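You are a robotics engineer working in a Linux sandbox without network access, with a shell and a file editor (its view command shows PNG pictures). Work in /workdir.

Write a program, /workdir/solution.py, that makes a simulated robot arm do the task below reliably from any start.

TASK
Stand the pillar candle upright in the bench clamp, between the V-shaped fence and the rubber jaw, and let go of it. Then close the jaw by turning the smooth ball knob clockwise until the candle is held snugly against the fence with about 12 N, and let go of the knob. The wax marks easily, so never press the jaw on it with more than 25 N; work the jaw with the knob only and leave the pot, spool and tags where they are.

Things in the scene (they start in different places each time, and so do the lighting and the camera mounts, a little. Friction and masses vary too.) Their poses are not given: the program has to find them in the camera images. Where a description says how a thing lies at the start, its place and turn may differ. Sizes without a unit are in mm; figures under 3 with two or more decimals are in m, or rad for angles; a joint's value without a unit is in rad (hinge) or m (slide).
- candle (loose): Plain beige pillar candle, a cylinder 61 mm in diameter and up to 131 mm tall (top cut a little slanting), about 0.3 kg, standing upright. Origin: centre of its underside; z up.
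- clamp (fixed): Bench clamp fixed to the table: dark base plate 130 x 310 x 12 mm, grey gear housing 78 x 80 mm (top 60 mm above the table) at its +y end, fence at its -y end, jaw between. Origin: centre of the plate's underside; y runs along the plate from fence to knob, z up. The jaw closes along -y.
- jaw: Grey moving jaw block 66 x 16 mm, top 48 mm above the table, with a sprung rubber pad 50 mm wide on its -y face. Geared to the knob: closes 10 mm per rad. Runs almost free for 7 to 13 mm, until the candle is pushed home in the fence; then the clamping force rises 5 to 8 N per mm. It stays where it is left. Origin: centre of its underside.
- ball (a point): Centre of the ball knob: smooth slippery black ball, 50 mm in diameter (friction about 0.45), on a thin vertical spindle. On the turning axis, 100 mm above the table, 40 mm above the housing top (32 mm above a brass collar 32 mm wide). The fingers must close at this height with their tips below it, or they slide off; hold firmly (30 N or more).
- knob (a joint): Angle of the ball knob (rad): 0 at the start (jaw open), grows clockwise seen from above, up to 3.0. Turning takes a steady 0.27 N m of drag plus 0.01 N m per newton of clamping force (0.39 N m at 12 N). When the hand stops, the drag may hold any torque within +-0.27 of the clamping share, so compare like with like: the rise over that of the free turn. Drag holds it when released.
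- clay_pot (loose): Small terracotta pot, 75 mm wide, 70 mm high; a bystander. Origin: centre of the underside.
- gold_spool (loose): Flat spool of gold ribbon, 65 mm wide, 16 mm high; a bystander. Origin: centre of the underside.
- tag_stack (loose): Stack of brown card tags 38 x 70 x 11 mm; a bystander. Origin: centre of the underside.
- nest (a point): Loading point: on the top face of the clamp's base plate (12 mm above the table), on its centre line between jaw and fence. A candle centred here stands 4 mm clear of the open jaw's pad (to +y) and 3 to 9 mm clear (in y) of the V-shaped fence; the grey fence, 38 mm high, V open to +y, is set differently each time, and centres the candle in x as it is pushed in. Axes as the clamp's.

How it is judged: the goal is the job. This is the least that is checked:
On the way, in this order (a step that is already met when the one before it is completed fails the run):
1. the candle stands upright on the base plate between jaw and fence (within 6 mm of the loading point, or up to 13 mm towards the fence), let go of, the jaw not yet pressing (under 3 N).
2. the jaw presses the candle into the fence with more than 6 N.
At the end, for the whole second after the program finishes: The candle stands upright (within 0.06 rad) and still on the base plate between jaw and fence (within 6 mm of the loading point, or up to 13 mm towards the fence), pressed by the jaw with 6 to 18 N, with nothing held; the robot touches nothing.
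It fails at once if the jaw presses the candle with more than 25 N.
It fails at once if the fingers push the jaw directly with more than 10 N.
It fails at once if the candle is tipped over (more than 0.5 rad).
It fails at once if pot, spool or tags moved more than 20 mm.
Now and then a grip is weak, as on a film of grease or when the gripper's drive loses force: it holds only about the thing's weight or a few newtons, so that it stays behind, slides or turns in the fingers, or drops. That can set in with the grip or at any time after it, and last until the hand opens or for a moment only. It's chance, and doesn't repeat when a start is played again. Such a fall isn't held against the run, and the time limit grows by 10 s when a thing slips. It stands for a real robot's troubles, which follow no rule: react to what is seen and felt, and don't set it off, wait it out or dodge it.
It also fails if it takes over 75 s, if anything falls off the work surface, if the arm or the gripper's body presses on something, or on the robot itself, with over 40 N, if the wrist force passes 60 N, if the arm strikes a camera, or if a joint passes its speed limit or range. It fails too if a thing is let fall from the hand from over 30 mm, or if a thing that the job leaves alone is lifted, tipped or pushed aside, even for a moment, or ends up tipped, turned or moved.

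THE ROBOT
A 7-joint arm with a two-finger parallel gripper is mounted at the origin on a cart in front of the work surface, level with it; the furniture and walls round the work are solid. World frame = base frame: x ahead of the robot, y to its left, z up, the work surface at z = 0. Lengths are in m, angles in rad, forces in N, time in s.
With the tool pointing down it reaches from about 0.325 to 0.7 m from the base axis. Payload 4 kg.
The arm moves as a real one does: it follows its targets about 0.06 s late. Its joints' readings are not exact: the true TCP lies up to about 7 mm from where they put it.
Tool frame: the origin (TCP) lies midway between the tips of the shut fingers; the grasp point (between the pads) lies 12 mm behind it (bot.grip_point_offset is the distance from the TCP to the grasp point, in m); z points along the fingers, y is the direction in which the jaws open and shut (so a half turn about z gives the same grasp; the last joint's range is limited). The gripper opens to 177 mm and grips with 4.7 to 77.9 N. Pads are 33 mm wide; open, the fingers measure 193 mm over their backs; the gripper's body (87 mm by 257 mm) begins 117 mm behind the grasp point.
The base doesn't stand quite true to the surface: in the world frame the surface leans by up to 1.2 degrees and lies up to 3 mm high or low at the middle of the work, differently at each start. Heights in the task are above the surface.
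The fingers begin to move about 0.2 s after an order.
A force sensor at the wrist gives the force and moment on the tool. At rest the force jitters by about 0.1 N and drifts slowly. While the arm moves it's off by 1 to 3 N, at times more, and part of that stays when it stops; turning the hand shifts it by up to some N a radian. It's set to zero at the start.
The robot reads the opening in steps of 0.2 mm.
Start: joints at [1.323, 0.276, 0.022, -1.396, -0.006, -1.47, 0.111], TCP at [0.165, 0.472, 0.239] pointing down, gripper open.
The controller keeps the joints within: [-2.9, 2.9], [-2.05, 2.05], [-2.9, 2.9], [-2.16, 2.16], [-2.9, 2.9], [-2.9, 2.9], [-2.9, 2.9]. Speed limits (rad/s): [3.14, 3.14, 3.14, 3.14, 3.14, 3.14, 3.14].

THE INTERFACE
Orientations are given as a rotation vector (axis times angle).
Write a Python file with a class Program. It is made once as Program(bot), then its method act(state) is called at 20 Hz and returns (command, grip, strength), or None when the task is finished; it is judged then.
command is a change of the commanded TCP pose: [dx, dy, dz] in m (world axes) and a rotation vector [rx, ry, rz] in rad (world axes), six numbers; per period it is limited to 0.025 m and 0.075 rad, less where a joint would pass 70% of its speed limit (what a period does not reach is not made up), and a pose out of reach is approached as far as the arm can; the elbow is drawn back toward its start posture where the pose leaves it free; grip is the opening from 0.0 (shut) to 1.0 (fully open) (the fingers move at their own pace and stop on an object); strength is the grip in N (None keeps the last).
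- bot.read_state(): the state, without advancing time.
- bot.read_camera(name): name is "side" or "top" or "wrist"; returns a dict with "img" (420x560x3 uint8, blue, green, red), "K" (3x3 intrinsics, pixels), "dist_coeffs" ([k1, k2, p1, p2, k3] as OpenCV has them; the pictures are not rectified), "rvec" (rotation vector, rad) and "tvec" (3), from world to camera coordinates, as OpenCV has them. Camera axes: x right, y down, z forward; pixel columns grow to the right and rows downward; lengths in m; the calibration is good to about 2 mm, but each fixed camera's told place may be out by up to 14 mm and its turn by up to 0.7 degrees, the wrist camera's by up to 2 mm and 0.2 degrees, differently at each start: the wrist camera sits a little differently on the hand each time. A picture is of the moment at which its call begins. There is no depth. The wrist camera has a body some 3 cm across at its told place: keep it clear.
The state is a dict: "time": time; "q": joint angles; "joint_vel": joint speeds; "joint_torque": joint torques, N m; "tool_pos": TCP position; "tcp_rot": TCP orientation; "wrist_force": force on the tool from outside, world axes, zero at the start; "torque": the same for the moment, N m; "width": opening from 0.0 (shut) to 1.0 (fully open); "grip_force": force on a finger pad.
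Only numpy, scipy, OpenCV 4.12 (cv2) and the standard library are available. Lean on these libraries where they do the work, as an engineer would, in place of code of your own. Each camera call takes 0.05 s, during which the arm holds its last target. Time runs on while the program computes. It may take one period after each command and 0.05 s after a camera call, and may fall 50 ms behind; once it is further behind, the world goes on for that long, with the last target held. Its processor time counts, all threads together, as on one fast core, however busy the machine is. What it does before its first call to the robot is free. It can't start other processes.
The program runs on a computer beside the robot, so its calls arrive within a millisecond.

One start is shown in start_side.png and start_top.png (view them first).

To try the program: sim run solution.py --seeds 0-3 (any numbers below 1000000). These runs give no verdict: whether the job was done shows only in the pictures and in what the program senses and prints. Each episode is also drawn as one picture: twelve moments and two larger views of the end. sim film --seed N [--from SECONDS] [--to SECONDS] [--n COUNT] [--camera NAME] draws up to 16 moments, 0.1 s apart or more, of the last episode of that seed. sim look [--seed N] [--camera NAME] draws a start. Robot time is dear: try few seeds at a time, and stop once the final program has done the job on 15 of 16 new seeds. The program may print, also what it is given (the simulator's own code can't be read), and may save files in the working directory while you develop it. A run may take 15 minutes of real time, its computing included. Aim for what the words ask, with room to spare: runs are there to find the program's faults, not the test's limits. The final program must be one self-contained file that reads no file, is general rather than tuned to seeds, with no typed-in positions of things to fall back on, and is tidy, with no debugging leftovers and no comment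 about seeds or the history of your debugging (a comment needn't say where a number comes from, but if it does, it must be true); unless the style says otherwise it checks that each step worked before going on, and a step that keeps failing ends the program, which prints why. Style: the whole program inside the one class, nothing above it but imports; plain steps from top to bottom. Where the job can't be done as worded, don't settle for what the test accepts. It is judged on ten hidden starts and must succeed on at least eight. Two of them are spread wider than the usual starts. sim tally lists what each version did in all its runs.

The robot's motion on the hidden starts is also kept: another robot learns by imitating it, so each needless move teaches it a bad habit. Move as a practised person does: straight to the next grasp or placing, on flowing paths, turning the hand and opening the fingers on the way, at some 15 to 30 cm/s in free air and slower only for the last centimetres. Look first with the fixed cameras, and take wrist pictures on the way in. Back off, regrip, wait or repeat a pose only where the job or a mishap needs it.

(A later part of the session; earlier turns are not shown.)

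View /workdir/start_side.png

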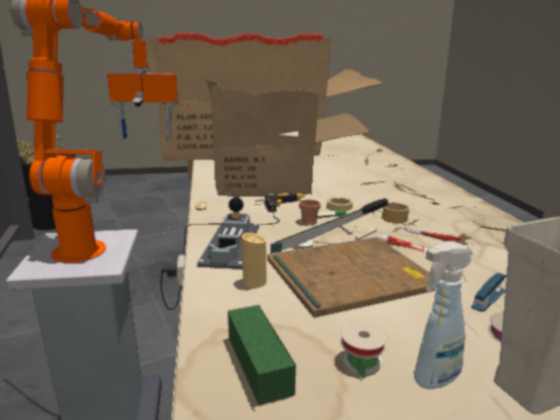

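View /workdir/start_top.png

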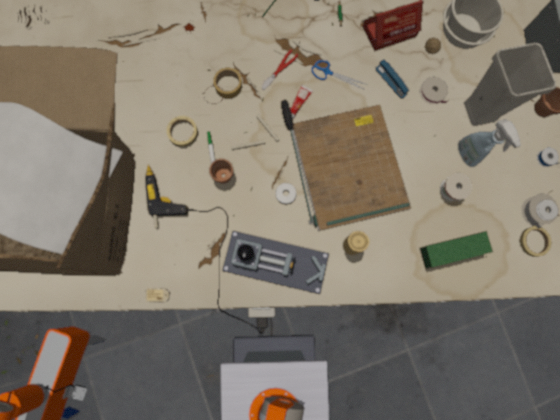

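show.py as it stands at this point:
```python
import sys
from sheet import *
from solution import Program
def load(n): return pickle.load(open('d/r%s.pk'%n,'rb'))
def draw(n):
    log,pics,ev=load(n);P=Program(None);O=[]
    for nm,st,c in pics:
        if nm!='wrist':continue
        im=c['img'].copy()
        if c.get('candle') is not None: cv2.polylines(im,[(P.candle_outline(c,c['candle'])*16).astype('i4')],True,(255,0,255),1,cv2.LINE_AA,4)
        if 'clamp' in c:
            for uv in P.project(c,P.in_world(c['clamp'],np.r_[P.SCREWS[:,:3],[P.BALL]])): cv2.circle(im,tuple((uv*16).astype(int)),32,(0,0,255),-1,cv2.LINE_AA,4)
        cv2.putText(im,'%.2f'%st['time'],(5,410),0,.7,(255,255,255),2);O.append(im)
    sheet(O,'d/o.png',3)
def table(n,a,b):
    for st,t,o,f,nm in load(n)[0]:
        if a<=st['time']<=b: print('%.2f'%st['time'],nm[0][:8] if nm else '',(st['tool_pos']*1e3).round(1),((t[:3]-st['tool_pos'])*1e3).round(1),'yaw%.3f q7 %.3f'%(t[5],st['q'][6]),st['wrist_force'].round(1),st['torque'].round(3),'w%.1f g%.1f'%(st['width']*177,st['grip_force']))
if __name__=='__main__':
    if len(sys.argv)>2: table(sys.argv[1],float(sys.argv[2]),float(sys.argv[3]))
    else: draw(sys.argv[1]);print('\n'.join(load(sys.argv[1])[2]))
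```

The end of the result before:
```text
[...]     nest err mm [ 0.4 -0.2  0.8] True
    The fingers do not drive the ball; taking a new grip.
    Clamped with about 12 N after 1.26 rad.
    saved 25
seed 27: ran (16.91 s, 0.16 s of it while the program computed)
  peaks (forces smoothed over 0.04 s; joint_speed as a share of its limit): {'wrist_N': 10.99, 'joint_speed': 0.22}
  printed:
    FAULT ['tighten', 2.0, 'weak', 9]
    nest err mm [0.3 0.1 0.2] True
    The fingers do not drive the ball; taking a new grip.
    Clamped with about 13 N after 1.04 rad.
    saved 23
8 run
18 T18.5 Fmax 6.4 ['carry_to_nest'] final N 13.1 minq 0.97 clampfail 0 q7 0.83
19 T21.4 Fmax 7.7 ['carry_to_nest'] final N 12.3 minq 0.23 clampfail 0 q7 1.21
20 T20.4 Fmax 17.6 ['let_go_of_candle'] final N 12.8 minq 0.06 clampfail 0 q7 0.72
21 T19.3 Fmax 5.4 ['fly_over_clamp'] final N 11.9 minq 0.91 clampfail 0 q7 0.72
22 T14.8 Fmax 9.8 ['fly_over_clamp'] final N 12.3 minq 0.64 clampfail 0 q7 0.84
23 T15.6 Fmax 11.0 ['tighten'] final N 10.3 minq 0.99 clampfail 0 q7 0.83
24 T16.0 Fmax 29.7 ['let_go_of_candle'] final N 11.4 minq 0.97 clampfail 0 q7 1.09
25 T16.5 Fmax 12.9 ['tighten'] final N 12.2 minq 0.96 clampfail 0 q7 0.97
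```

```bash
cd /workdir; python3 show.py 22 | head -20;  python3 show.py 22 6.6 9.6 | cut -c1-150; python3 show.py 23 13 15.2 | cut -c1-150; python3 show.py 19|sed -n 6,14p;  python3 show.py 20; ls -t pics | head -9
```

View /workdir/d/o.png

```text
2.17 clamp True [ 0.4758  0.1572 -0.0023  0.0187 -0.0173 -0.0371] 20ms
3.77 candle [ 0.4349 -0.2127 -0.0108  0.02   -0.0168  0.122   0.101  -0.0989] q1.00 28ms
5.12 candle [ 0.4342 -0.2106 -0.0094  0.0195 -0.0167  0.1236  0.1486 -0.043 ] q1.00 20ms
5.12   hold [-0.0002  0.0022 -0.0886] [-0.001  -0.0029] w0.0606
5.42 candle [ 0.4304 -0.2086  0.0007  0.0229 -0.0098  0.1236  0.1486 -0.043 ] q1.00 16ms
5.42   hold [-0.0003  0.0022 -0.0883] [-0.001  -0.0013] w0.0606
7.12 clamp True [ 0.4752  0.1572 -0.001   0.0188 -0.0168 -0.0378] 12ms
7.12 candle [ 0.4702  0.0514  0.0795  0.0208 -0.0235  0.1236  0.1486 -0.043 ] q1.00 12ms
7.12   hold [-0.0003  0.0023 -0.0886] [-0.001  -0.0016] w0.0606
7.52 clamp True [ 0.475   0.1571 -0.0011  0.0186 -0.0172 -0.038 ] 12ms
7.52 candle [ 0.4736  0.0646  0.0479  0.019   0.0048  0.1236  0.1486 -0.043 ] q0.66 12ms
7.52 candle [ 0.4741  0.0635  0.0515  0.0193  0.0172  0.1236  0.1486 -0.043 ] q0.64 16ms
7.97 clamp True [ 0.4751  0.1572 -0.0012  0.0201 -0.0191 -0.0383] 12ms
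7.97 candle [ 0.4733  0.0667  0.0089  0.0177 -0.01    0.1236  0.1486 -0.043 ] q0.81 20ms
7.97 candle [ 0.4732  0.0667  0.0076  0.0177 -0.0097  0.1236  0.1486 -0.043 ] q0.80 20ms
7.97   hold [ 0.002   0.0024 -0.145 ] [-0.0008  0.0039] w0.0007
9.22 clamp True [ 0.4753  0.1572 -0.0012  0.0203 -0.0205 -0.0389] 12ms
9.22 candle [ 0.4734  0.067   0.0083  0.0218 -0.02    0.1219  0.2347 -0.122 ] q0.97 16ms
10.27 clamp True [ 0.4718  0.1566 -0.0029  0.0219 -0.0152 -0.0371] 20ms
6.62 carry_to [454.5 -64.1 166.5] [ 2.2 26.8 -1.4] yaw-0.037 q7 -0.026 [ 2.9  0.1 -2.5] [ 0.056 -0.012 -0.009] w60.6 g16.0
6.67 carry_to [456.3 -50.8 166.6] [ 2.2 26.5 -1.4] yaw-0.037 q7 0.007 [-0.5  1.  -2. ] [-0.036  0.016 -0.005] w60.6 g16.0
6.72 carry_to [458.1 -37.4 166.8] [ 2.1 25.7 -1.4] yaw-0.037 q7 0.040 [-0.3  0.8 -1.7] [-0.016  0.003 -0.009] w60.6 g16.0
6.77 carry_to [459.8 -24.3 166.9] [ 1.9 24.5 -1.4] yaw-0.037 q7 0.072 [-0.9  1.4 -2.3] [ 0.007 -0.007 -0.002] w60.6 g16.0
6.82 carry_to [461.3 -11.8 166.7] [ 2.  23.2 -1.1] yaw-0.037 q7 0.103 [-0.1  1.2 -4.5] [ 0.013 -0.067 -0.016] w60.6 g16.0
6.87 carry_to [462.    0.2 166.6] [ 2.6 21.6 -0.9] yaw-0.037 q7 0.132 [ 0.3 -0.1 -3.6] [0.038 0.014 0.001] w60.6 g16.0
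6.92 carry_to [462.8  11.4 166.6] [ 3.1 19.8 -0.8] yaw-0.037 q7 0.158 [ 0.4  1.4 -1.8] [ 0.036  0.044 -0.009] w60.6 g16.0
6.97 carry_to [463.9  21.8 167.2] [ 3.1 17.9 -1.3] yaw-0.037 q7 0.182 [-0.6 -0.3 -1.9] [0.04  0.047 0.008] w60.6 g16.0
7.02 carry_to [465.4  31.3 167.6] [ 2.5 15.5 -1.6] yaw-0.037 q7 0.204 [-0.4  2.3 -1.3] [ 0.055  0.016 -0.008] w60.6 g16.0
7.07 carry_to [467.   39.8 167.8] [ 1.7 12.9 -1.7] yaw-0.037 q7 0.223 [ 0.4  2.4 -1. ] [ 0.068  0.017 -0.007] w60.6 g16.0
7.12 lower_in [468.4  47.1 168. ] [ 0.8 10.  -2.6] yaw-0.037 q7 0.239 [ 0.1  1.1 -1.6] [ 0.081 -0.072 -0.011] w60.6 g16.0
7.22 lower_in [469.3  54.2 167.6] [ 0.3  5.9 -4.2] yaw-0.037 q7 0.251 [-0.  -0.5 -2.1] [-0.089  0.012 -0.008] w60.6 g16.0
7.27 lower_in [469.2  54.9 166.6] [ 0.6  6.4 -6.1] yaw-0.037 q7 0.258 [-0.4 -0.1 -1.5] [-0.096 -0.009 -0.019] w60.6 g16.0
7.32 lower_in [468.9  57.  164.8] [ 0.9  4.4 -7.9] yaw-0.037 q7 0.263 [-0.1  0.5 -3.6] [-0.035  0.033 -0.005] w60.6 g16.0
7.37 lower_in [470.   60.1 162.5] [-0.3  1.4 -9.2] yaw-0.037 q7 0.265 [-0.4 -0.5 -2.3] [-0.055 -0.001 -0.021] w60.6 g16.0
7.42 lower_in [472.   62.3 159.2] [-2.4 -0.8 -9.4] yaw-0.037 q7 0.264 [-1.2  1.7  0.6] [0.086 0.036 0.002] w63.5 g0.0
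7.47 lower_in [472.4  61.5 155.2] [-2.8  0.  -8.5] yaw-0.037 q7 0.264 [-0.2 -2.9  5.9] [-0.505 -0.058 -0.016] w65.2 g0.6
7.52 lower_in [471.   61.2 151.1] [-1.4  0.4 -5.9] yaw-0.037 q7 0.257 [ 0.3 -2.7  0.2] [-0.376 -0.044  0.005] w65.7 g0.0
7.62 lower_in [469.8  60.8 146.8] [-0.2  0.8 -1.1] yaw-0.037 q7 0.256 [-0.7  0.2  0.9] [-0.02   0.061 -0.003] w53.6 g0.0
7.67 lower_in [470.1  61.  145.7] [-0.6  0.5  1.8] yaw-0.037 q7 0.256 [ 0.2 -0.1 -0.2] [-0.044 -0.001 -0.002] w44.4 g0.0
7.72 lower_in [470.3  61.5 145.6] [-0.9 -0.   4.1] yaw-0.037 q7 0.257 [-0.2  0.1  0.2] [-0.032  0.007  0.003] w34.7 g0.0
7.77 lower_in [470.3  62.  145.6] [-1.  -0.6  6.3] yaw-0.037 q7 0.258 [-0.1  0.4 -1.1] [-0.049 -0.017 -0.008] w24.8 g0.0
7.82 lower_in [469.2  62.6 146.4] [ 0.1 -1.3  7.4] yaw-0.037 q7 0.258 [-1.3  1.3 -0.5] [ 0.05   0.049 -0.012] w14.9 g0.0
7.87 lower_in [468.8  62.2 148.3] [ 0.4 -0.9  6.8] yaw-0.037 q7 0.258 [-0.5 -0.1  0.5] [-0.031  0.007 -0.004] w5.9 g0.0
7.92 lower_in [468.9  61.9 150.6] [ 0.2 -0.6  5. ] yaw-0.037 q7 0.259 [ 0.  -0.4  0.9] [-0.029  0.    -0.012] w2.0 g0.0
7.97 lower_in [469.2  61.7 152.5] [-0.  -0.4  3.4] yaw-0.037 q7 0.259 [-0.1  0.1  1. ] [-0.035  0.001  0.004] w0.7 g0.0
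8.07 lower_in [469.2  61.6 153.9] [-0.1 -0.3  2.1] yaw-0.037 q7 0.259 [-0.1  0.1  0.4] [-0.023  0.007 -0.003] w0.6 g0.0
8.12 lower_in [469.2  61.5 154.3] [-0.  -0.1  1.7] yaw-0.037 q7 0.259 [ 0.1  0.4 -0.1] [-0.041  0.006 -0.008] w0.6 g0.0
8.17 let_go_o [469.3  61.3 154.7] [-0.1 -0.   1.3] yaw-0.037 q7 0.259 [-0.4  0.4 -0.2] [-0.037  0.001 -0.013] w0.6 g0.0
8.22 let_go_o [469.3  61.3 155. ] [-0.2  0.   1.1] yaw-0.037 q7 0.259 [-0.1  0.1 -0.3] [-0.039  0.001 -0.008] w0.6 g0.0
8.27 let_go_o [469.3  61.3 155.1] [-0.2  0.   0.9] yaw-0.037 q7 0.259 [-0.3 -0.  -0.1] [-0.037  0.007 -0.006] w0.6 g0.0
8.32 let_go_o [469.3  61.2 155.2] [-0.2  0.1  0.8] yaw-0.037 q7 0.259 [-0.2  0.1 -0.1] [-0.031  0.009 -0.013] w0.6 g0.0
8.37 let_go_o [469.4  61.2 155.3] [-0.2  0.1  0.8] yaw-0.037 q7 0.259 [-0.2  0.3 -0.3] [-0.036  0.002 -0.016] w0.6 g0.0
8.42 let_go_o [469.4  61.2 155.4] [-0.2  0.1  0.7] yaw-0.037 q7 0.259 [-0.1  0.3 -0.2] [-0.038  0.005 -0.012] w4.8 g0.0
8.47 let_go_o [469.4  61.2 155.4] [-0.2  0.1  0.6] yaw-0.037 q7 0.259 [-0.2  0.6 -0. ] [-0.035 -0.    -0.012] w12.9 g0.0
8.52 let_go_o [469.4  61.2 155.5] [-0.3  0.1  0.6] yaw-0.037 q7 0.259 [-0.3  0.5 -0.2] [-0.033  0.009 -0.006] w22.0 g0.0
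8.57 let_go_o [469.4  61.2 155.5] [-0.3  0.1  0.5] yaw-0.037 q7 0.259 [-0.2  0.5 -0.2] [-0.035  0.004 -0.006] w31.8 g0.0
8.62 let_go_o [469.4  61.2 155.6] [-0.3  0.1  0.5] yaw-0.037 q7 0.259 [-0.1  0.4 -0.2] [-0.032  0.004 -0.009] w41.7 g0.0
8.67 let_go_o [469.4  61.2 155.6] [-0.3  0.1  0.4] yaw-0.037 q7 0.259 [-0.   0.3 -0.1] [-0.043  0.007 -0.003] w51.6 g0.0
8.72 let_go_o [469.4  61.2 155.7] [-0.3  0.1  0.4] yaw-0.037 q7 0.259 [-0.   0.4 -0.1] [-0.039  0.001 -0.01 ] w61.7 g0.0
8.77 let_go_o [469.4  61.3 155.7] [-0.3  0.1  0.5] yaw-0.037 q7 0.259 [ 0.2  0.2 -0. ] [-0.027  0.004 -0.013] w71.6 g0.0
8.82 let_go_o [469.4  61.2 155.8] [-0.3  0.1  0.7] yaw-0.037 q7 0.259 [ 0.4  0.1 -0.1] [-0.035 -0.    -0.001] w81.5 g0.0
8.87 let_go_o [469.4  61.2 155.9] [-0.3  0.1  1.1] yaw-0.037 q7 0.258 [0.4 0.1 0.1] [-0.034  0.    -0.007] w90.0 g0.0
8.92 let_go_o [469.4  61.2 156.1] [-0.2  0.1  1.4] yaw-0.037 q7 0.258 [-0.   0.1 -0.2] [-0.029  0.011  0.001] w93.3 g0.0
8.97 let_go_o [469.4  61.2 156.4] [-0.2  0.1  1.8] yaw-0.037 q7 0.258 [-0.1  0.6 -0.1] [-0.027  0.009 -0.01 ] w94.4 g0.0
9.02 let_go_o [469.3  61.2 156.9] [-0.2  0.1  2. ] yaw-0.037 q7 0.258 [ 0.2  0.1 -0.3] [-0.031  0.012  0.001] w94.7 g0.0
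9.07 let_go_o [469.4  61.2 157.6] [-0.2  0.1  2. ] yaw-0.037 q7 0.258 [ 0.1  0.6 -0.2] [-0.031 -0.    -0.022] w94.9 g0.0
9.12 let_go_o [469.4  61.2 158.3] [-0.2  0.1  2. ] yaw-0.037 q7 0.258 [ 0.   0.9 -0.1] [-0.03   0.016 -0.003] w94.9 g0.0
9.17 let_go_o [469.4  61.2 159. ] [-0.3  0.1  1.8] yaw-0.037 q7 0.258 [-0.3  0.5 -0.1] [-0.034 -0.    -0.004] w94.9 g0.0
9.22 reach_fo [469.4  61.2 159.7] [-0.2  1.1  1.6] yaw-0.032 q7 0.258 [ 0.3  0.3 -0.1] [-0.028  0.007 -0.005] w94.9 g0.0
9.32 reach_fo [469.5  61.3 160.5] [-0.2  4.   1.1] yaw-0.017 q7 0.257 [-0.1  0.6 -0.5] [-0.061 -0.007 -0.019] w94.9 g0.0
9.37 reach_fo [469.4  61.8 160.8] [0.1 8.2 0.9] yaw0.006 q7 0.254 [-0.4  0.4 -0.2] [-0.055  0.019 -0.01 ] w94.9 g0.0
9.42 reach_fo [469.5  63.1 161.1] [ 0.2 13.1  0.5] yaw0.037 q7 0.247 [-0.7  0.5  0.7] [-0.077  0.027 -0.018] w94.9 g0.0
9.47 reach_fo [469.7  65.6 161.5] [ 0.2 18.2  0.1] yaw0.075 q7 0.237 [-0.8 -0.6  1.3] [-0.134 -0.004 -0.018] w94.9 g0.0
9.52 reach_fo [469.5  70.3 161.9] [ 0.8 22.4 -0.4] yaw0.119 q7 0.225 [ 0.4 -1.3  0.9] [-0.23  -0.032 -0.014] w90.7 g0.0
9.57 reach_fo [468.9  78.3 162.4] [ 1.7 24.2 -1. ] yaw0.168 q7 0.207 [-0.2 -0.9  0. ] [-0.108  0.049 -0.012] w87.0 g0.0
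13.01 tighten [472.   54.6  80.4] [0.5 0.4 1.4] yaw-0.377 q7 0.562 [-1.2 -0.4  0.4] [-0.029  0.024 -0.014] w52.9 g0.0
13.06 tighten [472.3  54.7  80.5] [0.2 0.3 1.3] yaw-0.377 q7 0.564 [-0.2 -0.3  0.2] [-0.051 -0.013 -0.008] w60.8 g0.0
13.11 tighten [472.4  55.   80.5] [ 0.2 -0.1  1.2] yaw-0.377 q7 0.564 [-0.1 -0.1  0.2] [-0.035  0.011 -0.011] w66.8 g0.0
13.16 tighten [472.4  55.2  80.3] [ 0.2 -0.3  1.1] yaw-0.377 q7 0.564 [-0.1 -0.4 -0.1] [-0.031  0.025  0.   ] w68.8 g0.0
13.21 tighten [472.5  55.1  80.4] [ 0.1 -0.4  0.9] yaw-0.377 q7 0.563 [ 0.1 -0.5  0.1] [-0.037 -0.016  0.004] w69.6 g0.0
13.26 tighten [472.6  55.   80.3] [ 0.1 -0.3  0.8] yaw-0.377 q7 0.563 [-0.1  0.1 -0. ] [-0.044 -0.006 -0.005] w69.9 g0.0
13.31 tighten [472.7  54.9  80.3] [ 0.  -0.2  0.7] yaw-0.377 q7 0.562 [-0.1 -0.   0.1] [-0.039 -0.012 -0.012] w69.9 g0.0
13.36 tighten [472.8  54.7  80.2] [-0.1 -0.1  0.7] yaw-0.377 q7 0.562 [-0.2 -0.1 -0.3] [-0.049  0.007 -0.011] w69.9 g0.0
13.41 tighten [472.9  54.6  80.2] [-0.2 -0.   0.7] yaw-0.377 q7 0.562 [-0.2 -0.3  0.1] [-0.046 -0.002 -0.006] w69.9 g0.0
13.46 tighten [473.   54.6  80.2] [-0.3  0.   0.8] yaw-0.377 q7 0.562 [-0.1 -0.2  0.2] [-0.039  0.006 -0.012] w69.9 g0.0
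13.51 tighten [473.1  54.6  80.1] [-0.3  0.1  0.8] yaw-0.377 q7 0.562 [-0.3 -0.1  0.3] [-0.045  0.006 -0.005] w69.9 g0.0
13.56 tighten [473.2  54.6  80.1] [-0.4  0.   0.8] yaw-0.377 q7 0.562 [-0.2 -0.1  0.1] [-0.037  0.003  0.001] w65.7 g0.0
13.61 tighten [473.2  54.6  80.2] [-0.5  0.   0.7] yaw-0.377 q7 0.562 [-0.4 -0.3 -0.2] [-0.038  0.016 -0.004] w57.6 g0.0
13.66 tighten [473.2  54.2  80.4] [-0.4  0.4  0.6] yaw-0.377 q7 0.562 [-1.1 -5.9  0.5] [-0.055 -0.366 -0.002] w49.0 g22.8
13.71 tighten [473.2  54.2  80.4] [-0.5  0.4  0.5] yaw-0.383 q7 0.562 [-0.6 -0.1 -2.1] [-0.006  0.028 -0.006] w48.5 g55.0
13.76 tighten [473.2  54.2  80.3] [-0.5  0.4  0.5] yaw-0.395 q7 0.562 [-0.5 -0.1 -2. ] [-0.004  0.012  0.008] w48.5 g55.0
13.81 tighten [473.2  54.2  80.3] [-0.5  0.4  0.5] yaw-0.413 q7 0.564 [ 0.2 -0.8 -1.5] [-0.123 -0.005  0.292] w48.5 g55.0
13.86 tighten [473.2  54.2  80.4] [-0.5  0.4  0.4] yaw-0.434 q7 0.576 [ 0.1 -1.9 -1.8] [-0.295 -0.017  0.296] w48.5 g55.0
13.91 tighten [473.2  54.2  80.4] [-0.5  0.4  0.4] yaw-0.454 q7 0.593 [-0.7 -0.7 -3. ] [-0.094 -0.027  0.277] w48.5 g55.0
13.96 tighten [473.2  54.2  80.4] [-0.5  0.4  0.2] yaw-0.475 q7 0.612 [-0.5 -0.3 -4.8] [-0.117 -0.045  0.285] w48.5 g55.0
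14.01 tighten [473.2  54.1  80.4] [-0.5  0.4  0. ] yaw-0.495 q7 0.631 [ 0.7 -1.  -7.4] [-0.161 -0.159  0.286] w48.5 g55.0
14.06 tighten [473.2  54.1  80.4] [-0.4  0.4 -0.2] yaw-0.516 q7 0.650 [ 0.8 -1.4 -9.2] [-0.268 -0.278  0.287] w48.5 g55.0
14.11 tighten [473.2  54.1  80.5] [-0.4  0.4 -0.4] yaw-0.536 q7 0.669 [  1.7  -0.8 -10.9] [-0.319 -0.343  0.293] w48.5 g55.0
14.16 tighten [473.2  54.1  80.5] [-0.4  0.4 -0.6] yaw-0.555 q7 0.689 [ 1.  -1.3 -9.8] [-0.325 -0.315  0.308] w48.5 g55.0
14.21 tighten [473.2  54.   80.5] [-0.3  0.4 -0.8] yaw-0.573 q7 0.708 [ 1.6 -0.4 -8.3] [-0.291 -0.288  0.303] w48.5 g55.0
14.26 tighten [473.2  54.   80.4] [-0.3  0.5 -0.8] yaw-0.589 q7 0.725 [ 0.7 -0.8 -6.2] [-0.259 -0.248  0.316] w48.5 g55.0
14.31 tighten [473.1  54.   80.4] [-0.2  0.5 -0.9] yaw-0.602 q7 0.742 [ 1.9  0.7 -4.7] [-0.239 -0.256  0.333] w48.5 g55.0
14.36 tighten [473.1  54.   80.4] [-0.2  0.5 -0.9] yaw-0.612 q7 0.758 [ 1.6 -0.2 -2. ] [-0.264 -0.267  0.339] w48.5 g55.0
14.41 tighten [473.1  53.9  80.3] [-0.1  0.5 -0.9] yaw-0.620 q7 0.771 [ 1.2 -0.3  0.6] [-0.226 -0.251  0.348] w48.5 g55.0
14.46 tighten [473.1  53.9  80.3] [-0.2  0.6 -0.8] yaw-0.626 q7 0.782 [-0.1  0.1  2.3] [-0.25   0.073  0.357] w48.5 g55.0
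14.51 tighten [473.1  54.   80.3] [-0.2  0.5 -0.8] yaw-0.632 q7 0.791 [-0.4  0.   2.9] [-0.234  0.083  0.353] w48.5 g55.0
14.56 tighten [473.1  53.9  80.3] [-0.1  0.6 -0.7] yaw-0.638 q7 0.798 [ 0.4 -0.2  3.6] [-0.241  0.045  0.37 ] w48.5 g55.0
14.61 withdraw [473.1  53.9  80.3] [-0.1  0.6 -0.7] yaw-0.638 q7 0.804 [ 0.4 -0.   4.3] [-0.228  0.044  0.374] w48.5 g55.0
14.66 withdraw [473.1  53.9  80.3] [-0.1  0.6 -0.6] yaw-0.638 q7 0.809 [ 0.1 -0.   5.9] [-0.219  0.038  0.374] w48.5 g55.0
14.71 withdraw [473.1  53.9  80.2] [-0.1  0.6 -0.6] yaw-0.638 q7 0.811 [-0.  -0.1  6.1] [-0.21  0.03  0.38] w48.5 g55.0
14.76 withdraw [473.1  53.9  80.3] [-0.1  0.6 -0.6] yaw-0.638 q7 0.812 [-0.2  0.3  6.1] [-0.21   0.036  0.369] w48.5 g55.0
14.81 withdraw [473.1  53.9  80.2] [-0.1  0.6 -0.6] yaw-0.638 q7 0.812 [-0.2  0.2  6.3] [-0.254  0.025  0.37 ] w48.5 g55.0
14.86 withdraw [472.9  54.1  79.8] [ 0.   0.4 -0.2] yaw-0.638 q7 0.820 [-1.   0.1 -0.9] [-0.07   0.018 -0.011] w52.9 g0.0
14.91 withdraw [472.8  54.5  79.8] [0.1 0.  1. ] yaw-0.638 q7 0.823 [-1.1  0.6  0.4] [-0.026  0.03   0.002] w60.8 g0.0
14.96 withdraw [473.   54.8  79.6] [-0.  -0.3  4.5] yaw-0.638 q7 0.823 [-0.6  0.1 -1.1] [-0.044  0.005 -0.009] w70.1 g0.0
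15.01 withdraw [473.1  55.2  79.6] [-0.1 -0.7  9.4] yaw-0.638 q7 0.822 [-0.3 -0.1 -0.6] [-0.013  0.015 -0.006] w79.1 g0.0
15.06 withdraw [472.4  55.1  81.2] [ 0.5 -0.6 14.2] yaw-0.638 q7 0.822 [-0.7 -0.1 -2. ] [-0.029  0.031  0.002] w83.0 g0.0
15.11 withdraw [471.7  54.8  85.9] [ 1.3 -0.3 16.8] yaw-0.638 q7 0.822 [-1.7 -0.1 -0.8] [-0.032  0.046 -0.002] w84.3 g0.0
15.16 withdraw [471.8  54.6  92.5] [ 1.2 -0.2 18.1] yaw-0.638 q7 0.822 [-2.2 -0.9  0.1] [-0.042  0.013  0.006] w84.8 g0.0
6.08   hold [ 0.0004  0.0002 -0.0892] [-0.0015 -0.0034] w0.0610
8.38 candle [ 0.4167 -0.1684 -0.0014 -0.0127 -0.014   0.1233 -0.275   0.052 ] q0.23 20ms
8.38 candle [ 0.4325 -0.1374  0.0089  0.2706 -0.1433  0.123  -0.2393  0.0382] q0.26 48ms
9.28 candle [ 0.4432 -0.2801 -0.0017 -0.0134 -0.0146  0.1235 -0.2637  0.036 ] q0.91 21ms
11.03 candle [ 0.443  -0.2797  0.0004 -0.0143 -0.0143  0.1231 -0.2912  0.068 ] q0.97 20ms
11.03   hold [-0.0008  0.0001 -0.0892] [-0.002   0.0008] w0.0610
11.32 candle [ 0.4374 -0.2769  0.0076 -0.0085  0.0019  0.1231 -0.2912  0.068 ] q0.97 12ms
11.32   hold [-0.0009  0.     -0.0884] [-0.0019  0.0055] w0.0610
12.97 clamp True [ 0.456   0.077  -0.0045 -0.0124 -0.0133 -0.0298] 12ms
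2.27 clamp True [ 0.4487  0.1375 -0.0028 -0.0077 -0.0079 -0.2354] 16ms
4.07 candle [ 0.4436 -0.2719  0.002  -0.0094 -0.0062  0.123   0.0959  0.1517] q1.00 20ms
5.42 candle [ 0.4434 -0.2718  0.0047 -0.0111 -0.0044  0.1219  0.0813  0.2056] q0.91 20ms
5.42   hold [ 0.0004  0.     -0.0869] [-0.0026 -0.0015] w0.0600
5.72 candle [ 0.4398 -0.2699  0.0168 -0.0042  0.0143  0.1219  0.0813  0.2056] q0.97 15ms
5.72   hold [ 0.0005 -0.0002 -0.0846] [0.0006 0.0121] w0.0600
8.42 clamp True [ 0.4487  0.1379 -0.0026 -0.0078 -0.0077 -0.2362] 8ms
8.42 candle [ 0.4024 -0.0099  0.0108 -0.0078 -0.0078  0.1231  0.0933  0.2197] q0.06 16ms
8.42 candle [ 0.3639 -0.0442  0.0307 -0.6956  0.439   0.1231  0.0647  0.1959] q0.41 56ms
9.42 clamp True [ 0.449   0.138  -0.0023 -0.007  -0.009  -0.2354] 12ms
9.42 candle [ 0.4376 -0.1006  0.0071 -0.0066 -0.0079  0.121   0.2111  0.2128] q1.00 16ms
11.17 candle [ 0.4374 -0.1009  0.0058 -0.0081 -0.0063  0.1208  0.1491  0.2086] q0.94 16ms
11.17   hold [-0.0007 -0.0003 -0.0929] [-0.0018  0.0021] w0.0604
11.47 candle [ 0.4307 -0.0991  0.0142 -0.0013  0.0225  0.1208  0.1491  0.2086] q0.99 15ms
11.47   hold [-0.0009 -0.0005 -0.091 ] [0.0018 0.0173] w0.0604
12.67 clamp True [ 0.4488  0.1378 -0.0015 -0.0076 -0.0098 -0.2368] 19ms
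12.67 candle [ 0.4287  0.0385  0.0821 -0.0057 -0.009   0.1208  0.1491  0.2086] q0.99 12ms
12.67   hold [-0.0006 -0.0003 -0.091 ] [0.0012 0.015 ] w0.0604
13.07 clamp True [ 0.4486  0.1377 -0.0013 -0.0071 -0.0094 -0.2368] 12ms
13.07 candle [ 0.4276  0.0529  0.0642 -0.0074 -0.0125  0.1208  0.1491  0.2086] q0.96 12ms
13.07   hold [-0.0005 -0.0002 -0.0909] [0.0011 0.0144] w0.0604
14.72 clamp True [ 0.4487  0.1376 -0.0011 -0.0057 -0.0108 -0.2365] 12ms
14.72 candle [ 0.427   0.0501  0.0131 -0.0064 -0.0092  0.1218  0.1654  0.1915] q0.90 20ms
15.97 clamp True [ 0.4473  0.1353 -0.002  -0.0091 -0.0093 -0.2356] 16ms
film_41_27.png
film_41_26.png
film_41_25.png
film_41_24.png
film_41_23.png
film_41_22.png
film_41_21.png
film_41_20.png
film_33_16.png
```

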